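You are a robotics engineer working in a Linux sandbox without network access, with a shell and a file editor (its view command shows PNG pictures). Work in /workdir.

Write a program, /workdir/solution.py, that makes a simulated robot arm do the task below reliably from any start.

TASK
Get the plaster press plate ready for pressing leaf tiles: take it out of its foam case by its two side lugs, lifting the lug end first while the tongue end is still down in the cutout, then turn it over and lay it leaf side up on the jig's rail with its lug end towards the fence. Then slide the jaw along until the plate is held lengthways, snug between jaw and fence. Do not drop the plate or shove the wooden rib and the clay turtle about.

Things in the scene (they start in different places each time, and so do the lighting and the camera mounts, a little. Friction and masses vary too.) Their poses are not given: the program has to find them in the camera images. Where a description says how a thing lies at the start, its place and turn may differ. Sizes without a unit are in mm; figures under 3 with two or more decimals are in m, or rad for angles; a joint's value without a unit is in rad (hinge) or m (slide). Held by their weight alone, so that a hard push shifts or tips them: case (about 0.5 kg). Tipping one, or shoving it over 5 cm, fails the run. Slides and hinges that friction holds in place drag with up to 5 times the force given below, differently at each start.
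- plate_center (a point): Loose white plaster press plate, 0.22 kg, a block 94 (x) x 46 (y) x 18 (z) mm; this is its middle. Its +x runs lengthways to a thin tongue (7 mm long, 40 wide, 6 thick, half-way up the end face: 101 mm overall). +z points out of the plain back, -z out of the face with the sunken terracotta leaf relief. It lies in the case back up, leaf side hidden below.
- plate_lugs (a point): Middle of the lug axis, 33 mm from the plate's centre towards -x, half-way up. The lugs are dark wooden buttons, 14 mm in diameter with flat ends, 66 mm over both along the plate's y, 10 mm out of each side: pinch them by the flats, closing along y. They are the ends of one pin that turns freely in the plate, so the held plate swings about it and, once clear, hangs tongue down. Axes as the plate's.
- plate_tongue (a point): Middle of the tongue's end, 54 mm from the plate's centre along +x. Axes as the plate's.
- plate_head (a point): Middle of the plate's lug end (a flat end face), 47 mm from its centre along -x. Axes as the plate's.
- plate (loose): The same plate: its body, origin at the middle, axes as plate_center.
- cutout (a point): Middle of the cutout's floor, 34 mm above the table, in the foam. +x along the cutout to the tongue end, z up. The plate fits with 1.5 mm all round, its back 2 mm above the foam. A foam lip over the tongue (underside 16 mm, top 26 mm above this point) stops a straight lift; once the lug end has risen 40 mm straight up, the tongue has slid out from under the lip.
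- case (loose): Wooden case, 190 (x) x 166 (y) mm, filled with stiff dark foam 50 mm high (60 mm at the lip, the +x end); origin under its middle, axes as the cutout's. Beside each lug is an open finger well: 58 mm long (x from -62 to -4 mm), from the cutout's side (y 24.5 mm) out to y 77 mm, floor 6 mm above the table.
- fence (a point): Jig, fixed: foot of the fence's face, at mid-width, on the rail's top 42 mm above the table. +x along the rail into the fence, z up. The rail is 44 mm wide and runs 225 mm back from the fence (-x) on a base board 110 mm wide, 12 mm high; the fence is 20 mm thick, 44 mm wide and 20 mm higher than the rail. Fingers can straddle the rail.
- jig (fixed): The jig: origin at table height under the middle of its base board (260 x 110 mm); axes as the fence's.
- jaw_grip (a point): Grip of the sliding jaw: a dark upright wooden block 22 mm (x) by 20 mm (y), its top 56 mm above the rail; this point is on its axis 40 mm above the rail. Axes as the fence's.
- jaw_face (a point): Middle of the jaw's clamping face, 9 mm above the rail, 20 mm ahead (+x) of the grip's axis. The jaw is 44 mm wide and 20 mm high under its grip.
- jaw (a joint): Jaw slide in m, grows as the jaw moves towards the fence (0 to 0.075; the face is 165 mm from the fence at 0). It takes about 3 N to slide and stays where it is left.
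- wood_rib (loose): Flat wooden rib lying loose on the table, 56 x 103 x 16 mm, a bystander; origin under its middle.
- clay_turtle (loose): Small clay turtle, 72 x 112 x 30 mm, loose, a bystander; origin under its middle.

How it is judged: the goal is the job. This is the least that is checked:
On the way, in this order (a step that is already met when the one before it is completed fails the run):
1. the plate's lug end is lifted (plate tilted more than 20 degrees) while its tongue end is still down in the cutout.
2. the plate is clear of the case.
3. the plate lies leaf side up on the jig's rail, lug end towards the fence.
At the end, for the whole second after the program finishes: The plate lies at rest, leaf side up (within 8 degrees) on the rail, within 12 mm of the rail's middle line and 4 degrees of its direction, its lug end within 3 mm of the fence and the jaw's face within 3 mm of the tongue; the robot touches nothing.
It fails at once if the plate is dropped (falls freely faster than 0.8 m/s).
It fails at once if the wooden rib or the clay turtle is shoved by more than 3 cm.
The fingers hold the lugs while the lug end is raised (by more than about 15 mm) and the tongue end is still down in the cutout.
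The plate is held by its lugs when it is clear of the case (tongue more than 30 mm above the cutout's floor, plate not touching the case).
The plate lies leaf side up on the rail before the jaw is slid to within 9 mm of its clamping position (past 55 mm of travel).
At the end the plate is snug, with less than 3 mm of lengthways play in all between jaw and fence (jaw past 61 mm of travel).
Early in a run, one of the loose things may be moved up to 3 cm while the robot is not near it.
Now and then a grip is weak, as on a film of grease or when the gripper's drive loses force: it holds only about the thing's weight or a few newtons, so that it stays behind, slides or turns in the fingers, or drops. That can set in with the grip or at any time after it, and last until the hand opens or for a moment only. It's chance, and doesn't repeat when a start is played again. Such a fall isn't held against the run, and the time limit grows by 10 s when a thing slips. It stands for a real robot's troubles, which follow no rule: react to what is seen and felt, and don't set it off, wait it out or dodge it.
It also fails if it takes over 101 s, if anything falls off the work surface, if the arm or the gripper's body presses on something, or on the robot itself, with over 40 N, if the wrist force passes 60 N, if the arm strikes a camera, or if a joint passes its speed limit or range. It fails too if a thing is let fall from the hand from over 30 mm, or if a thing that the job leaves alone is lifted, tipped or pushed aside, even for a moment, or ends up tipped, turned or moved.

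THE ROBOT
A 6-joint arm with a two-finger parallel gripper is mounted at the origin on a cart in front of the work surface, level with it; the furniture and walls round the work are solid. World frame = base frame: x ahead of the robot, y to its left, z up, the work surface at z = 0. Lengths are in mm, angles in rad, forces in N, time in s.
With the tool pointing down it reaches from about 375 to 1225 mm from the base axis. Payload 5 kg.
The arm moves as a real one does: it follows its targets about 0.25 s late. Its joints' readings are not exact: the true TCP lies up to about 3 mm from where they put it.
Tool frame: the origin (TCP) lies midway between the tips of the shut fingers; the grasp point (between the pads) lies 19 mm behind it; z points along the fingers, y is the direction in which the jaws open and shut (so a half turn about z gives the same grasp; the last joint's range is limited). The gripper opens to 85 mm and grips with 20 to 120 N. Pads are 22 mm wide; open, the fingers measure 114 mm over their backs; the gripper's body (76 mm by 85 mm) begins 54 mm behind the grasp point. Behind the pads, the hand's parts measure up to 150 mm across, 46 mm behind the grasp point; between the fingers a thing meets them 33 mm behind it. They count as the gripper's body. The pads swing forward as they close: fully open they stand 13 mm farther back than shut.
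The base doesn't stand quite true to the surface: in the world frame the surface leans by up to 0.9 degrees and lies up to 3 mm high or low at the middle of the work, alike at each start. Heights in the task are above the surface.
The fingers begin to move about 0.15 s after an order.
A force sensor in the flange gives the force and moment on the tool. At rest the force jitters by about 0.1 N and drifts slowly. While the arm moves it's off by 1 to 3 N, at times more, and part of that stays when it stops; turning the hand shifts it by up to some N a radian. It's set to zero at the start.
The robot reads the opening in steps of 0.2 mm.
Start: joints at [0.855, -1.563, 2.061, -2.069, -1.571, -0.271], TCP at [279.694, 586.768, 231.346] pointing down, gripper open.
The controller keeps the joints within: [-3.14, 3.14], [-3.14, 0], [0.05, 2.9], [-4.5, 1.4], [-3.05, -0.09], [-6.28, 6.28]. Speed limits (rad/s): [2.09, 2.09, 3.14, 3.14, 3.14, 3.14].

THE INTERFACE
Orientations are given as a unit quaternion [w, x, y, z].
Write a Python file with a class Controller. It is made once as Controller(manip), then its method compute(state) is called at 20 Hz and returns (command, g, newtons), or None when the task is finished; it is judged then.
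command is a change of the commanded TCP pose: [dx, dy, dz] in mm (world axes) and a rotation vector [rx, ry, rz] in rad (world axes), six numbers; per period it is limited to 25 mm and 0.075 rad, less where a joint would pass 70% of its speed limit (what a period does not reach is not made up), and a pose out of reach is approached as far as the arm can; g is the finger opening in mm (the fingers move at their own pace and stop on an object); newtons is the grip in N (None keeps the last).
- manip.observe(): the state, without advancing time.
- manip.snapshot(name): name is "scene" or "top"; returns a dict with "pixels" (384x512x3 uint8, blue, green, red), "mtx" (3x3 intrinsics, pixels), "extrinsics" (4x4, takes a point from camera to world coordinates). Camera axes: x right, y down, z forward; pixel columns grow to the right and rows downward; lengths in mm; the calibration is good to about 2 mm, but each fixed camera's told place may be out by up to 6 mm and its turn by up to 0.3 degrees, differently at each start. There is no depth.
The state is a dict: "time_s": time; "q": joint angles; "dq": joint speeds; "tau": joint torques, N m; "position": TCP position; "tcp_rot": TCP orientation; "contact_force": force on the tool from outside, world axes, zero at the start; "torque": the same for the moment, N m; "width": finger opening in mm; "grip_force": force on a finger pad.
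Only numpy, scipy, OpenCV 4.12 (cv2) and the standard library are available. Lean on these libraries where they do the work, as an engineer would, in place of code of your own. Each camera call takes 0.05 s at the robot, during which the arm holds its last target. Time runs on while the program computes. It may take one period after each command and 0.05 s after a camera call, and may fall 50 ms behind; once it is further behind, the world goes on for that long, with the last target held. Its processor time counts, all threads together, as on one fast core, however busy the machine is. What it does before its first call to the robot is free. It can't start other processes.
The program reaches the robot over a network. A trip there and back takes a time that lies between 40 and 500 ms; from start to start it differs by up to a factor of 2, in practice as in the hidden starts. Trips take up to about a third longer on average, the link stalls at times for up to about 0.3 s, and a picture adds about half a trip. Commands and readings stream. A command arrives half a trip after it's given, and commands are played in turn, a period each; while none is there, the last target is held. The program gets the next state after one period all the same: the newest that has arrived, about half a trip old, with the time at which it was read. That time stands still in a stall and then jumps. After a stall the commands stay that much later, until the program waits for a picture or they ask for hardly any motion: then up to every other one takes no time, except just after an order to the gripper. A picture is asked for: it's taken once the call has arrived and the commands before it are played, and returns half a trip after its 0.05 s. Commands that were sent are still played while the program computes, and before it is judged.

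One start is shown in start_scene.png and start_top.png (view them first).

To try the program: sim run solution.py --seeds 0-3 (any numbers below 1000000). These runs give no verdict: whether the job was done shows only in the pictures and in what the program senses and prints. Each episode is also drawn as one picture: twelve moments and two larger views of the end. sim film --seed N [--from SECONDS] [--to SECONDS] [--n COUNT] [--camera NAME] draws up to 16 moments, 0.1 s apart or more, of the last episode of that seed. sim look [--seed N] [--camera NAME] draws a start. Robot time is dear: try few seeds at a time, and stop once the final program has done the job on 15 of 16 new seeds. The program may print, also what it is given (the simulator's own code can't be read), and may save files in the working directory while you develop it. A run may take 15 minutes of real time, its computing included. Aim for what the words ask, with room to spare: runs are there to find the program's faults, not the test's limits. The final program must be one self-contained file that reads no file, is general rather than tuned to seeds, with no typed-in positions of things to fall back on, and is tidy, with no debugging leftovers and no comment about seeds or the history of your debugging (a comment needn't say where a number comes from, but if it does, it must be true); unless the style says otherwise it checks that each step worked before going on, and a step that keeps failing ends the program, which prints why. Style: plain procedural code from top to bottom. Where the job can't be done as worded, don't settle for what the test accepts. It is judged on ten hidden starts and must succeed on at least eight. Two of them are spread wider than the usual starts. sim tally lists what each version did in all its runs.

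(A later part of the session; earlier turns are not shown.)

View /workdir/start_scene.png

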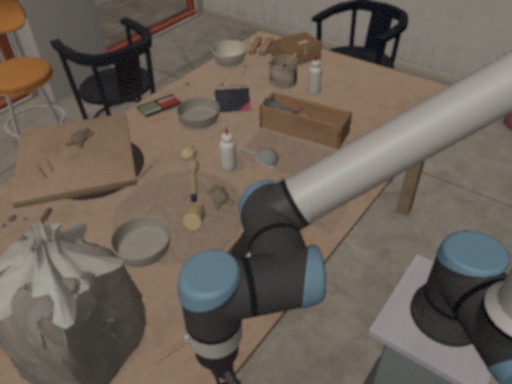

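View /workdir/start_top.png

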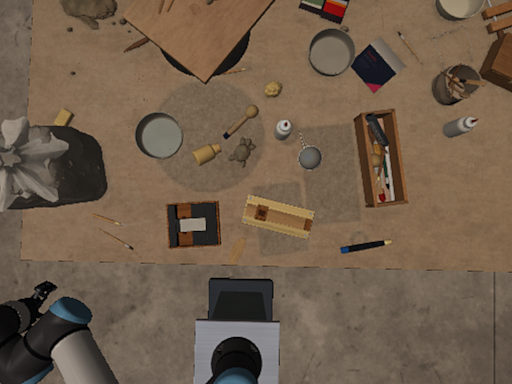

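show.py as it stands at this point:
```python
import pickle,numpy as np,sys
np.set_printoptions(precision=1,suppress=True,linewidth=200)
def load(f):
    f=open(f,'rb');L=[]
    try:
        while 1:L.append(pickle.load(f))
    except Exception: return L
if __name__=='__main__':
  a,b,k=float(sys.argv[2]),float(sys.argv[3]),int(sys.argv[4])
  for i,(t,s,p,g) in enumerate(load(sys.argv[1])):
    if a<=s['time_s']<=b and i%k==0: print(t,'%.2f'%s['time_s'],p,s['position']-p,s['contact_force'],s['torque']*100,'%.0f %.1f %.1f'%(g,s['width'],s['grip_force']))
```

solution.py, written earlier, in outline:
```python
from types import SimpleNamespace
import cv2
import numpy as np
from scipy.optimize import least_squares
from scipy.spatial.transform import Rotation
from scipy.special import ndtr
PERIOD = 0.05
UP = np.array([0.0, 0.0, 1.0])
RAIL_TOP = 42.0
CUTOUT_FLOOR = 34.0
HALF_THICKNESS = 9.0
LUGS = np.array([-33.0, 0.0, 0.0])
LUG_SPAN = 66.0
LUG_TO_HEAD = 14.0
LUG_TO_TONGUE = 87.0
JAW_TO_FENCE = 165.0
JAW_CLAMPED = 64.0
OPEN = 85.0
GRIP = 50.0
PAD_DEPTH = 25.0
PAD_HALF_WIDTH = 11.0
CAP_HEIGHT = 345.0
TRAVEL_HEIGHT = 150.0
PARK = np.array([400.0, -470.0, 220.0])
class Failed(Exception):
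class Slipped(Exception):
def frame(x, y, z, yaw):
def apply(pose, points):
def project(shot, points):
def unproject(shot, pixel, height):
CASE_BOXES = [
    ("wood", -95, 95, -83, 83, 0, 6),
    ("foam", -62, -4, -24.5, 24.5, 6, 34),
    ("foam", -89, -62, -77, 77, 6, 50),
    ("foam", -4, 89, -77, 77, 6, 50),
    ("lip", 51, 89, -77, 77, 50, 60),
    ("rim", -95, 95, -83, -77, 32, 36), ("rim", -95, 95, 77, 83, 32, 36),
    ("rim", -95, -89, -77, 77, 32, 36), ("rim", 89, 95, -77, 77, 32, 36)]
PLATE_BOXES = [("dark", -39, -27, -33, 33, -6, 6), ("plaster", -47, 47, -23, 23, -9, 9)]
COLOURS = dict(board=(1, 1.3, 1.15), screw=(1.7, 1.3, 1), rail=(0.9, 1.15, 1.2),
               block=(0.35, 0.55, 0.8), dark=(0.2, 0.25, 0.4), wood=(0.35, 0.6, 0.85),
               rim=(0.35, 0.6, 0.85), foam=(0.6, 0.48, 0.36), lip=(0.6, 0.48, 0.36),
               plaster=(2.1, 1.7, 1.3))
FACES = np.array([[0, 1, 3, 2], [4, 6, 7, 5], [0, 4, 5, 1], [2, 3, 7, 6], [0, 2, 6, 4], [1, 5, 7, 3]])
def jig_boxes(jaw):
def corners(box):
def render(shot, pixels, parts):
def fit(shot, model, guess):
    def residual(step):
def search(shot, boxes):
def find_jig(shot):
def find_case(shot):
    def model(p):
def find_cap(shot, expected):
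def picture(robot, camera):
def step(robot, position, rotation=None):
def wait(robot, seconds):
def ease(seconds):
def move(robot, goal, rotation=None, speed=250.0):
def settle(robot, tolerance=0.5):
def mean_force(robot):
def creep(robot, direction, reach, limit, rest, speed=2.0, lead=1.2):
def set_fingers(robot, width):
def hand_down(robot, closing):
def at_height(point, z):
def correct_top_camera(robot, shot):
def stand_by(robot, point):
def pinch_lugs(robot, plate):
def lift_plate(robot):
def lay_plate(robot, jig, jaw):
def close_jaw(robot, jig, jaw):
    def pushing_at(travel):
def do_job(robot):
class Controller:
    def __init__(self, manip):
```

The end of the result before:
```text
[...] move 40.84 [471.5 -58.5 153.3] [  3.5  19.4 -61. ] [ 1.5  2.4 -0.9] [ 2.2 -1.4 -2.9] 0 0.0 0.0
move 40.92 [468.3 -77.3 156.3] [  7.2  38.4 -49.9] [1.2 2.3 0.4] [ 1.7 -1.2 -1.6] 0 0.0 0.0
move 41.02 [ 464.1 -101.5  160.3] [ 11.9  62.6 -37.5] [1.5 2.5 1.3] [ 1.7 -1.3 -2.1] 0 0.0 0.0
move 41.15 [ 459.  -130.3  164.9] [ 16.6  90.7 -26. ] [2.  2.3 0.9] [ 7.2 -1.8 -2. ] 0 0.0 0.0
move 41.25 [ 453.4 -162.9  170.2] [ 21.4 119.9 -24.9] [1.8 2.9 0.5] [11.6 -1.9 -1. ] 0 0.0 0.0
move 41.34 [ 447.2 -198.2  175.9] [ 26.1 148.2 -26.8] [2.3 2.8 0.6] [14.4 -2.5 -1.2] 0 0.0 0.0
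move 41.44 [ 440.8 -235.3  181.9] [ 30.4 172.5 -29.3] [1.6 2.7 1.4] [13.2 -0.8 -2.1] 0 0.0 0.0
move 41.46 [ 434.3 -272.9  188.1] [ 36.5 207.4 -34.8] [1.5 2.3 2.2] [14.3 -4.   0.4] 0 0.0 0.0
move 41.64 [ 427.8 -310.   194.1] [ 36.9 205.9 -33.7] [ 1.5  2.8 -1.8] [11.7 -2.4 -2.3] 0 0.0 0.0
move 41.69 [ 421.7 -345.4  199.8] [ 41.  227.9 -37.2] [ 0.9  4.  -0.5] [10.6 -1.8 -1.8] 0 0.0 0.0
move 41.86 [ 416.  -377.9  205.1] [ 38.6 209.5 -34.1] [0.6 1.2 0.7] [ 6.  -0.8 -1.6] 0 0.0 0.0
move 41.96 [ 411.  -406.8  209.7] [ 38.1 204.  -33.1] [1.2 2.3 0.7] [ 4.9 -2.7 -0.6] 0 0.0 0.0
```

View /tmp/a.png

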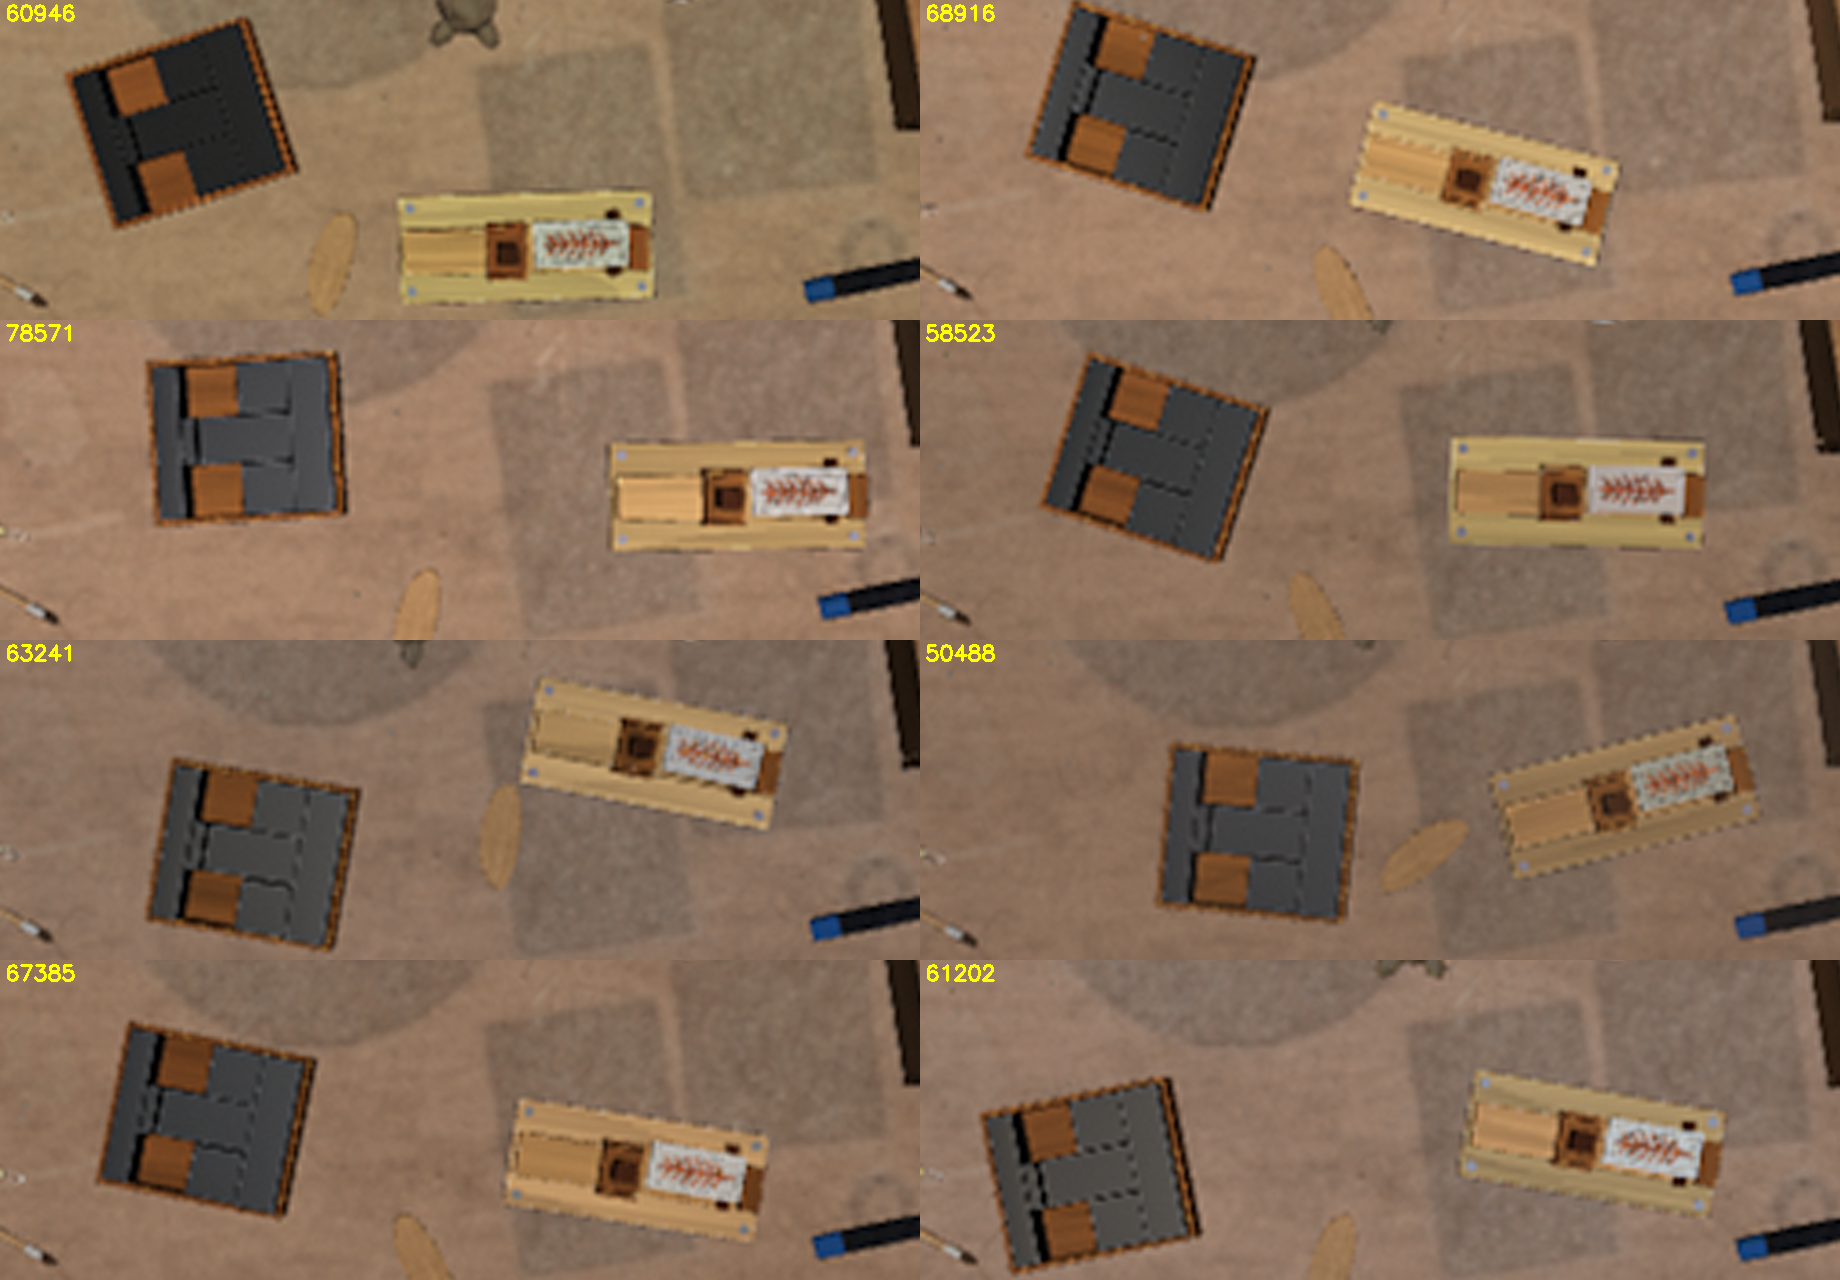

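```bash
cd /workdir; cat > /tmp/t3.py <<'E'
import sys;sys.path.insert(0,'/workdir')
from solution import *
from show import load
import pickle,glob
np.set_printoptions(precision=2,suppress=True,linewidth=200)
PB=[("dark", -39, -27, -33, 33, -6, 6),("plaster",47,54,-20,20,-3,3), ("plaster", -47, 47, -23, 23, -9, 9),("leaf",-28,36,-11,11,9,9.1)]
ims=[]
for id in '76315 60946 68916 78571 58523 63241 50488 67385 61202'.split():
    P=[pickle.load(open(f,'rb')) for f in sorted(glob.glob(f'data/pic_{id}_*top.pkl'))]
    g=search(P[0],jig_boxes(10));p,q=fit(P[0], lambda p: [(frame(p[0], p[1], 0, p[2]), jig_boxes(p[3]))],np.r_[g,10]);J=frame(p[0],p[1],0,p[2])
    r,q=fit(P[-1],lambda r:[(J,jig_boxes(r[3])),(J@frame(r[0],r[1],51,np.pi+r[2]),PB)],np.array([-50,0,0,60.]))
    L=[x for x in load(f'data/log_{id}.pkl') if x[0].startswith('pinch') and x[1]['grip_force']>.3][0][1]
    print(id,'head gap %.1f lateral %.1f yaw %.1f jaw %.1f q %.2f'%(-r[0]-47,r[1],np.degrees(r[2]),r[3],q),'first touch',L['width'],L['contact_force'])
    u=project(P[1],at_height(P[1]['extrinsics'][:3,3],495)).round().astype(int)
    ims.append(cv2.resize(P[1]['pixels'][u[1]-30:u[1]+30,u[0]-30:u[0]+30],None,fx=6,fy=6,interpolation=cv2.INTER_CUBIC))
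cv2.imwrite('/tmp/a.png',np.vstack([np.hstack(ims[:4]),np.hstack(ims[4:8])]))
E
python3 /tmp/t3.py; python3 show.py data/log_60946.pkl 22 23.6 1 | cut -c1-110
```

View /tmp/a.png

```text
76315 head gap -0.7 lateral 5.7 yaw -1.6 jaw 64.2 q 0.90 first touch 71.76 [-3.89  2.02  3.52]
60946 head gap -0.8 lateral 6.4 yaw -0.1 jaw 64.2 q 0.89 first touch 69.0 [1.08 3.68 0.39]
68916 head gap -0.4 lateral 7.2 yaw -1.3 jaw 64.4 q 0.90 first touch 71.024 [-3.31  1.96  2.41]
78571 head gap -0.5 lateral 4.9 yaw 0.3 jaw 64.1 q 0.90 first touch 70.104 [-1.89  0.31  0.24]
58523 head gap -0.0 lateral 4.8 yaw 0.1 jaw 64.0 q 0.90 first touch 71.57600000000001 [0.2  0.7  1.19]
63241 head gap 0.5 lateral 6.4 yaw -1.9 jaw 63.7 q 0.92 first touch 77.28 [-4.84  0.71  3.49]
50488 head gap 0.1 lateral 6.2 yaw 0.7 jaw 64.1 q 0.87 first touch 71.57600000000001 [-2.25  0.15  1.17]
67385 head gap 0.5 lateral 9.0 yaw -0.7 jaw 63.7 q 0.92 first touch 71.57600000000001 [-1.48  0.42  1.1 ]
61202 head gap 0.3 lateral 5.9 yaw 0.0 jaw 63.7 q 0.90 first touch 68.632 [1.86 0.13 0.27]
lay_plate/creep 22.00 [475.9 -71.1 108.6] [-0.2  0.1  0.3] [ 1.7  1.9 -1.6] [ 1.5 -0.8 -2.1] 0 64.6 55.5
lay_plate/creep 22.01 [475.9 -71.1 108.5] [-0.2  0.1  0.4] [ 1.8  2.  -1.9] [ 1.8 -1.7 -2. ] 0 64.6 55.5
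lay_plate/creep 22.02 [475.9 -71.1 108.4] [-0.2  0.1  0.5] [ 1.4  2.  -1.7] [ 0.6 -0.3 -3. ] 0 64.6 55.5
lay_plate/creep 22.07 [475.9 -71.1 108.3] [-0.2  0.1  0.6] [ 1.6  2.  -1.7] [ 1.  -1.1 -2.4] 0 64.6 55.5
lay_plate/creep 22.21 [475.9 -71.1 108.2] [-0.1  0.1  0.6] [ 1.7  2.  -1.8] [ 1.  -0.1 -2.6] 0 64.6 55.5
lay_plate/creep 22.24 [475.9 -71.1 108.1] [-0.1  0.1  0.7] [ 1.7  1.9 -1.7] [ 1.9 -0.2 -1.8] 0 64.6 55.5
lay_plate/creep 22.29 [475.9 -71.1 108. ] [-0.1  0.1  0.8] [ 1.8  1.9 -1.6] [ 0.8 -1.2 -3. ] 0 64.6 55.5
lay_plate/creep 22.36 [475.9 -71.1 107.9] [-0.1  0.1  0.8] [ 1.7  2.  -1.6] [ 2.  -0.7 -1.2] 0 64.6 55.5
lay_plate/creep 22.41 [475.9 -71.1 107.8] [-0.1  0.1  0.9] [ 1.5  2.1 -1.8] [ 0.1 -0.1 -2.1] 0 64.6 55.5
lay_plate/creep 22.43 [475.9 -71.1 107.7] [-0.2  0.1  0.9] [ 1.6  1.8 -1.7] [ 1.7  0.3 -1.3] 0 64.6 55.5
lay_plate/creep 22.48 [475.9 -71.1 107.6] [-0.1  0.1  1. ] [ 1.9  2.  -1.7] [ 1.6 -1.4 -2. ] 0 64.6 55.5
lay_plate/creep 22.56 [475.9 -71.1 107.5] [-0.1  0.1  0.9] [ 1.8  1.7 -1.3] [ 2.4 -0.9 -1.3] 0 64.6 55.5
lay_plate/creep 22.61 [475.9 -71.1 107.4] [-0.2  0.1  0.9] [ 1.6  2.2 -1.4] [ 2.3 -0.4 -0.9] 0 64.6 55.5
lay_plate/creep 22.65 [475.9 -71.1 107.3] [-0.2  0.1  0.9] [ 1.2  2.  -1.8] [ 3.   0.4 -1.6] 0 64.6 55.5
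lay_plate/creep 22.70 [475.9 -71.1 107.2] [-0.1  0.1  0.9] [ 1.4  1.9 -1.7] [ 1.1 -0.3 -0.7] 0 64.6 55.5
lay_plate/creep 22.73 [475.9 -71.1 107.1] [-0.2  0.1  0.9] [ 1.5  1.9 -1.9] [ 2.7 -0.4 -2.7] 0 64.6 55.5
lay_plate/creep 22.78 [475.9 -71.1 107. ] [-0.2  0.1  0.9] [ 1.6  2.1 -1.4] [ 2.1 -0.5 -2.2] 0 64.6 55.5
lay_plate/creep 22.82 [475.9 -71.1 106.9] [-0.2  0.1  1. ] [ 1.7  1.9 -1.5] [ 1.8 -0.4 -2. ] 0 64.6 55.5
lay_plate/creep 22.87 [475.9 -71.1 106.8] [-0.2  0.1  1. ] [ 1.8  2.1 -1.6] [ 1.9  0.5 -3.2] 0 64.6 55.5
lay_plate/creep 22.92 [475.9 -71.1 106.7] [-0.2  0.1  1. ] [ 1.8  2.3 -1.6] [ 2.4 -0.9 -1.7] 0 64.6 55.5
lay_plate/creep 22.98 [475.9 -71.1 106.6] [-0.1  0.1  1. ] [1.5 2.2 0.1] [ 3.2  5.8 -2.5] 0 64.6 55.6
lay_plate 23.05 [475.9 -71.1 107.5] [-0.1  0.   0. ] [0.6 2.8 1.7] [ 6.3 25.2 -0.7] 0 64.6 55.8
lay_plate 23.10 [475.9 -71.1 107.5] [-0. -0. -0.] [0.1 2.6 3.4] [ 7.6 40.5 -2.1] 0 64.6 56.0
lay_plate 23.15 [475.9 -71.1 107.5] [ 0.  -0.1 -0.1] [-0.6  2.4  5. ] [ 7.  57.3 -1.8] 0 64.6 56.1
lay_plate 23.20 [475.9 -71.1 107.5] [ 0.1 -0.1 -0.1] [-0.6  2.7  6.3] [ 6.2 73.3 -1.6] 0 64.6 56.2
lay_plate 23.24 [475.9 -71.1 107.5] [ 0.1 -0.1 -0.1] [-1.   2.3  7.5] [ 6.9 86.2 -1.3] 0 64.6 56.3
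lay_plate 23.29 [475.9 -71.3 107.5] [ 0.2  0.  -0.2] [-0.7  2.3  8.4] [ 5.  81.1 -1.9] 0 64.6 56.4
lay_plate 23.35 [475.9 -71.9 107.5] [ 0.2  0.6 -0.2] [-1.7  2.3 10.3] [  6.4 101.6  -1.2] 0 64.6 56.6
lay_plate 23.40 [475.9 -73.  107.5] [ 0.2  1.6 -0.2] [-1.6  2.1 10. ] [  4.2 107.1  -1.9] 0 64.6 56.6
lay_plate 23.46 [475.9 -74.4 107.6] [ 0.2  3.1 -0.2] [-0.6  2.4  7.1] [ 5.7 68.7 -0.7] 0 64.6 56.3
lay_plate 23.51 [476.  -76.2 107.6] [ 0.1  5.  -0.1] [0.1 2.4 5.6] [ 4.1 52.  -1.1] 0 64.6 56.2
lay_plate 23.52 [476.  -78.5 107.5] [ 0.   7.2 -0.1] [0.2 2.3 5.1] [ 3.2 46.5 -2.3] 0 64.6 56.1
lay_plate 23.57 [476.1 -81.1 107.5] [-0.1  9.8 -0.1] [0.3 2.4 3.7] [ 0.6 33.1 -2.2] 0 64.6 56.0
```

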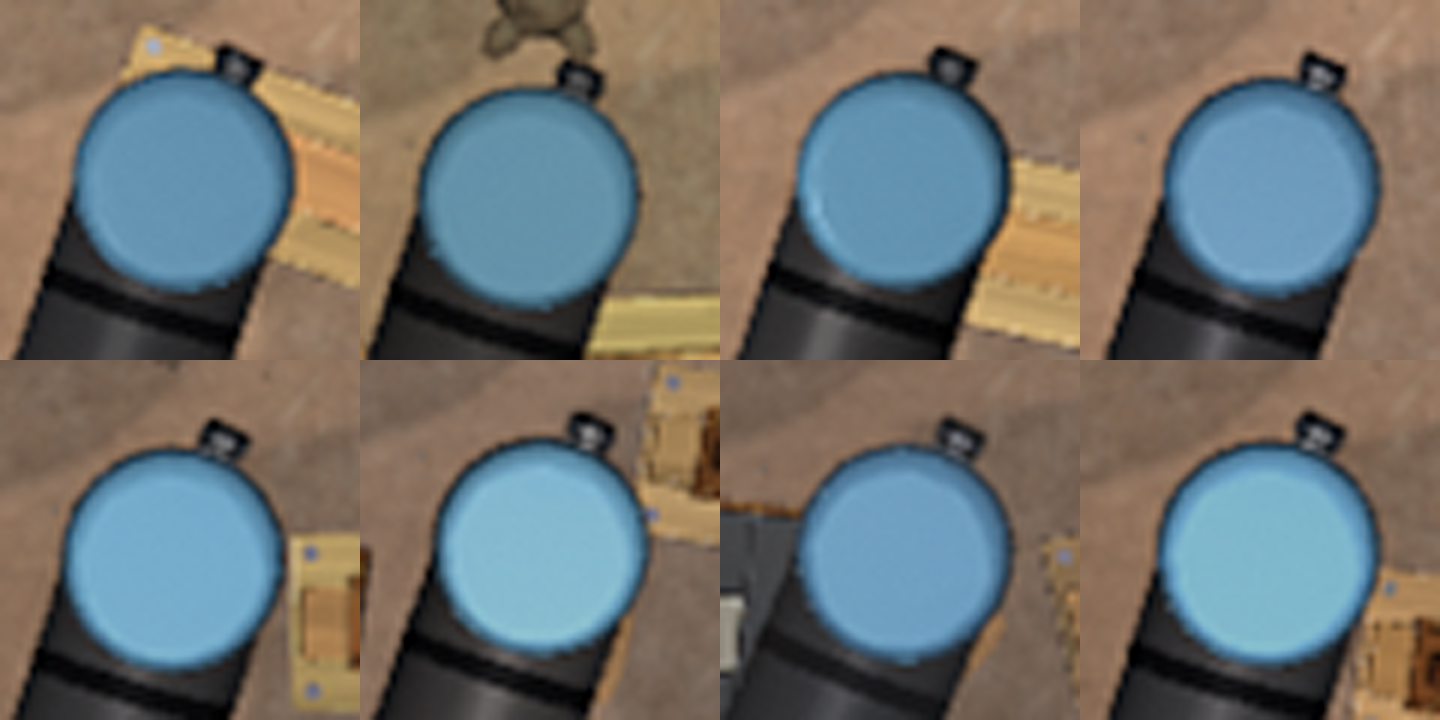

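```bash
cd /workdir; cat > /tmp/t4.py <<'E'
import sys;sys.path.insert(0,'/workdir')
from solution import *
import pickle,glob
np.set_printoptions(precision=2,suppress=True,linewidth=200)
ims=[]
for id in '76315 60946 68916 78571 58523 67385'.split():
    P=[pickle.load(open(f,'rb')) for f in sorted(glob.glob(f'data/pic_{id}_*top.pkl'))]
    g=search(P[0],jig_boxes(10));p,q=fit(P[0], lambda p: [(frame(p[0], p[1], 0, p[2]), jig_boxes(p[3]))],np.r_[g,10]);J=frame(p[0],p[1],0,p[2])
    X,Y=np.meshgrid(np.arange(-240,45,1/3),np.arange(70,-70,-1/3))
    im=cv2.remap(P[-1]['pixels'],project(P[-1],apply(J,np.stack([X,Y,0*X+60],-1))).astype('f4'),None,cv2.INTER_CUBIC)
    cv2.line(im,(0,210),(900,210),(255,0,0));ims.append(im)
cv2.imwrite('/tmp/a.png',np.vstack([np.hstack(ims[i:i+2]) for i in (0,2,4)]))
E
python3 /tmp/t4.py
```

View /tmp/a.png

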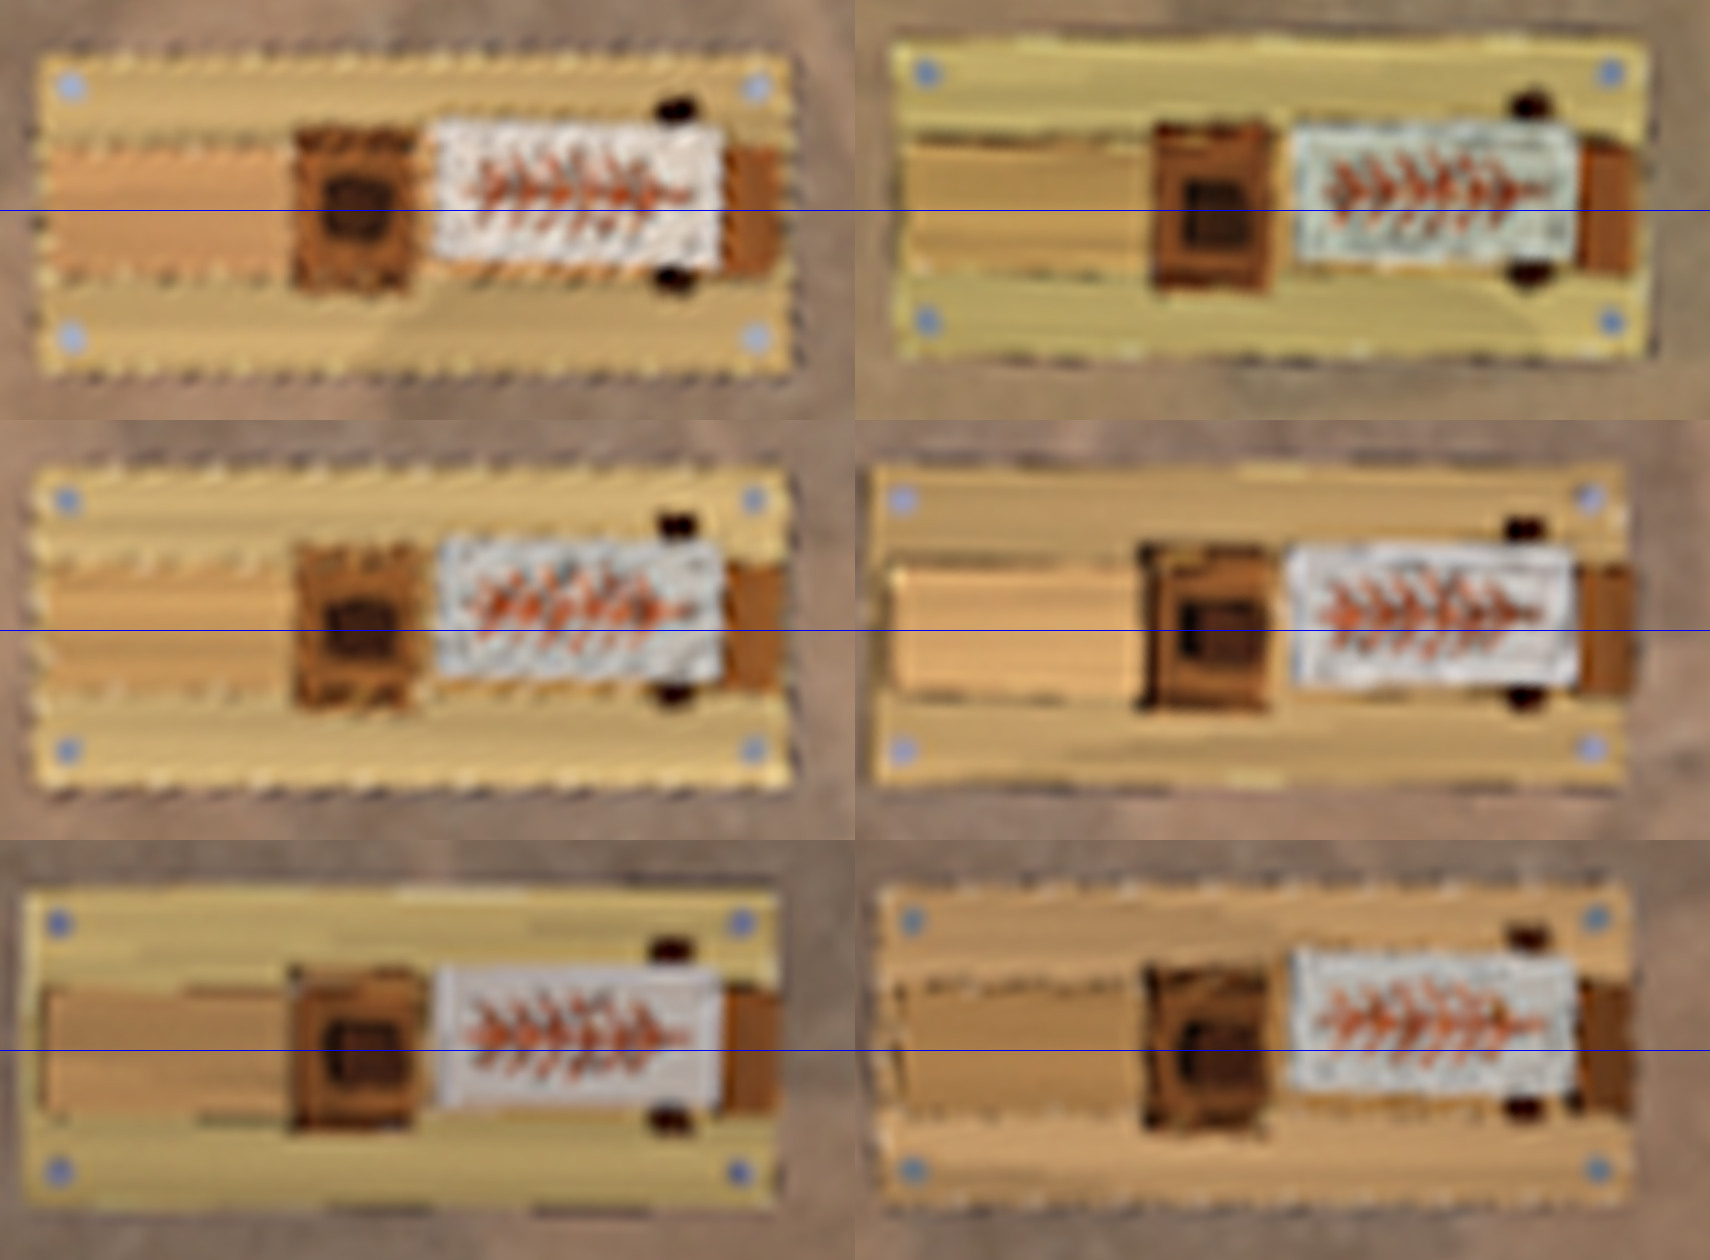

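```bash
cd /workdir; cat > /tmp/t5.py <<'E'
import sys;sys.path.insert(0,'/workdir')
from solution import *
from show import load
import pickle,glob
np.set_printoptions(precision=2,suppress=True,linewidth=200)
for id in '76315 60946 68916 78571 58523 63241 50488 67385 61202'.split():
    P=[pickle.load(open(f,'rb')) for f in sorted(glob.glob(f'data/pic_{id}_*top.pkl'))]
    g=search(P[0],CASE_BOXES+PLATE_BOXES)
    p,q=fit(P[0], lambda p: [(frame(p[0], p[1], 0, p[2]), CASE_BOXES),(frame(p[0], p[1], 0, p[2])@frame(p[3],p[4],43,0),PLATE_BOXES)],np.r_[g,0,0])
    r,q2=fit(P[-1], lambda p: [(frame(p[0], p[1], 0, p[2]), CASE_BOXES)],p[:3])
    print(id,apply(np.linalg.inv(frame(p[0],p[1],0,p[2])),[r[0],r[1],0]),np.degrees(r[2]-p[2]),p[3:],q2)
E
python3 /tmp/t5.py; python3 show.py data/log_67385.pkl 13.8 15 1;  python3 show.py data/log_67385.pkl 28.5 29.4 1
```

```text
76315 [0.52 2.39 0.  ] -0.6860321283901301 [1.62 1.04] 0.9596339696778657
60946 [0.05 0.62 0.  ] -0.22080250047911032 [ 1.71 -0.39] 0.9793390093024932
68916 [0.34 2.25 0.  ] -0.5904613455232268 [ 1.74 -0.09] 0.944371471736442
78571 [-0.05  0.29  0.  ] -0.09032840202299594 [ 1.42 -0.43] 0.9258407856960801
58523 [0.3  1.92 0.  ] -0.6982762769806243 [1.29 0.39] 0.9462622750569661
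63241 [0.57 2.76 0.  ] -0.7667377509087588 [1.58 1.  ] 0.9349837859837644
50488 [0.3  1.85 0.  ] -0.4648202987716351 [1.35 1.12] 0.9476933930631362
67385 [0.28 2.29 0.  ] -0.5268562558446871 [1.74 0.87] 0.9457225258052644
61202 [0.09 0.92 0.  ] -0.23084172047927445 [ 2.08 -0.09] 0.9218487128244057
pinch_lugs 13.82 [569.8 271.1  18. ] [-0.  -0.   0.2] [-0.3  0.2  0.4] [ 2.   0.8 -0. ] 70 85.0 0.0
pinch_lugs 13.86 [569.8 271.1  18. ] [-0.  -0.   0.1] [-0.6  0.3  0.2] [1.4 0.8 0.8] 70 85.0 0.0
pinch_lugs 13.91 [569.8 271.1  18. ] [-0.   0.   0.1] [-0.6  0.5  0.4] [2.1 1.3 0.4] 70 85.0 0.0
pinch_lugs 13.97 [569.8 271.1  18. ] [-0. -0.  0.] [-0.3  0.2  0.1] [1.6 2.4 0.4] 70 85.0 0.0
pinch_lugs 14.01 [569.8 271.1  18. ] [-0. -0.  0.] [-0.4  0.5  0.2] [2.5 1.7 0.2] 69 85.0 0.0
pinch_lugs 14.05 [569.8 271.1  18. ] [-0. -0.  0.] [-0.1  0.4  0.2] [1.7 1.8 0.6] 68 85.0 0.0
pinch_lugs 14.10 [569.8 271.1  18. ] [ 0. -0.  0.] [-0.2  0.3 -0.1] [ 1.3  0.8 -0.1] 67 80.6 0.0
pinch_lugs 14.17 [569.8 271.1  18. ] [-0.  0.  0.] [-1.5  0.4  1.1] [15.1 32.  -0.9] 66 71.6 0.5
pinch_lugs 14.22 [569.8 271.1  18. ] [-0.1  0.  -0. ] [-2.3  0.6  1.9] [13.2 51.7 -0.4] 65 70.1 0.9
pinch_lugs 14.27 [569.8 271.1  18. ] [-0.1  0.  -0. ] [-2.4  0.8  1.4] [12.5 49.2 -0.3] 64 70.1 0.8
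pinch_lugs 14.31 [569.8 271.1  18. ] [-0.1  0.  -0. ] [-2.3  0.7  1.7] [14.6 47.9 -0.6] 63 70.1 0.8
pinch_lugs/set_fingers 14.36 [569.8 271.1  18. ] [-0.1  0.  -0. ] [-2.3  0.4  1.6] [13.8 50.  -0.7] 0 70.1 0.8
pinch_lugs/set_fingers 14.42 [569.8 271.1  18. ] [-0.1  0.  -0. ] [-2.   0.6  1.6] [13.1 48.1 -0.4] 0 70.1 0.8
pinch_lugs/set_fingers 14.47 [569.8 271.1  18. ] [-0.1  0.  -0. ] [-4.2  1.7  2.6] [ 42.5 101.6  -2.3] 0 69.6 1.7
pinch_lugs/set_fingers 14.53 [569.8 271.1  18. ] [-0.1  0.1 -0. ] [-1.6  0.8  0.9] [10.  28.3 -0.7] 0 68.3 0.4
pinch_lugs/set_fingers 14.58 [569.8 271.1  18. ] [-0.1  0.1 -0. ] [-1.7  0.5  1. ] [10.2 29.2  0.9] 0 67.2 0.4
pinch_lugs/set_fingers 14.63 [569.8 271.1  18. ] [-0.1  0.  -0. ] [-2.5  0.1  4. ] [ 0.5 49.2 -5. ] 0 66.2 4.4
pinch_lugs/set_fingers 14.68 [569.8 271.1  18. ] [-0.   0.   0.1] [-5.2 -0.5 11.7] [-14.9 128.6  -7.7] 0 65.5 22.7
lift_plate/move 14.72 [569.8 271.1  18.1] [0.2 0.1 0.1] [-7.4 -1.1 16.3] [-25.3 190.6  -6.9] 0 65.0 43.7
lift_plate/move 14.78 [569.8 271.1  18.4] [ 0.3  0.1 -0. ] [-5.5 -0.6 12.6] [-15.5 146.8  -8.2] 0 64.8 51.8
lift_plate/move 14.82 [569.8 271.1  19. ] [ 0.3  0.1 -0.6] [-4.9 -0.7 11.8] [-10.  130.6  -9.1] 0 64.8 51.9
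lift_plate/move 14.88 [569.8 271.1  19.7] [ 0.3  0.1 -1.3] [-4.9 -0.5 11.5] [-10.2 129.6  -9.6] 0 64.8 51.9
lift_plate/move 14.93 [569.8 271.1  20.7] [ 0.3  0.1 -2.3] [-4.9 -0.4 11.6] [-10.1 130.2 -10.9] 0 64.8 51.9
lift_plate/move 14.98 [569.8 271.1  21.9] [ 0.3  0.1 -3.4] [-4.6 -0.7 11.4] [ -8.4 130.4  -9. ] 0 64.8 51.9
lay_plate 28.55 [ 501.9 -274.8   30.5] [-0.  0.  0.] [-1.3  1.   1.9] [16.5 30.   0.7] 0 64.6 55.8
lay_plate/set_fingers 28.60 [ 501.9 -274.8   30.5] [-0.   0.  -0.1] [-2.4  2.   4.9] [48.4 65.   1.1] 85 64.6 56.0
lay_plate/set_fingers 28.68 [ 501.9 -274.8   30.5] [ 0.1 -0.1 -0.1] [-2.1  2.5  6.6] [52.2 59.6  3.5] 85 64.6 56.2
lay_plate/set_fingers 28.72 [ 501.9 -274.8   30.5] [ 0.1 -0.1 -0.1] [-2.6  2.6  8.3] [62.7 67.7  3.2] 85 64.6 56.3
lay_plate/set_fingers 28.77 [ 501.9 -274.8   30.5] [ 0.2 -0.2 -0.2] [-2.8  2.9 10.1] [72.7 76.8  2.8] 85 64.6 56.4
lay_plate/set_fingers 28.82 [ 501.9 -274.8   30.5] [ 0.2 -0.2 -0.2] [-3.1  3.5 11.6] [82.  86.8  3.5] 85 64.6 56.6
lay_plate/set_fingers 28.87 [ 501.9 -274.8   30.5] [ 0.3 -0.2 -0.2] [-3.4  3.9 12.8] [90.8 92.2  5. ] 85 64.6 56.7
lay_plate/set_fingers 28.93 [ 501.9 -274.8   30.5] [ 0.3 -0.3 -0.2] [-2.3  3.  10.7] [69.6 66.3  3.7] 85 64.6 56.6
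lay_plate/set_fingers 28.98 [ 501.9 -274.8   30.5] [ 0.3 -0.3 -0.1] [-0.9  1.5  6.5] [30.4 23.5  3.7] 85 64.6 56.2
lay_plate/set_fingers 29.03 [ 501.9 -274.8   30.5] [ 0.2 -0.2 -0.1] [ 0.   0.2 -0.6] [-1.6 -2.2 -2.4] 85 66.1 2.0
lay_plate/set_fingers 29.08 [ 501.9 -274.8   30.5] [ 0.1 -0.1 -0.2] [-0.2  0.9  0.1] [ 2.4  1.7 -0.8] 85 72.7 0.0
lay_plate/set_fingers 29.13 [ 501.9 -274.8   30.5] [ 0.  -0.  -0.2] [-0.1  1.  -0.2] [ 3.   0.7 -0.5] 85 79.3 0.0
lay_plate/move 29.18 [ 501.9 -274.8   31.6] [ 0.  -0.  -1.3] [0.  0.7 0.1] [ 2.3  0.6 -0.4] 85 84.6 0.0
lay_plate/move 29.19 [ 501.9 -274.8   35. ] [ 0.  -0.  -4.7] [-0.1  0.9  0.2] [ 2.3 -0.   0.6] 85 84.8 0.0
lay_plate/move 29.23 [ 501.9 -274.8   40.5] [  0.   -0.  -10.2] [ 0.1  1.1 -0.4] [ 3.1  0.4 -0.2] 85 85.0 0.0
lay_plate/move 29.28 [ 501.9 -274.8   48. ] [ -0.   -0.  -17.6] [-0.3  0.6 -0.1] [ 2.8  1.8 -0.6] 85 85.0 0.0
lay_plate/move 29.38 [ 501.9 -274.8   57. ] [ -0.   -0.  -26.6] [-0.2  0.8 -0.1] [3.8 0.5 0.1] 85 85.0 0.0
```

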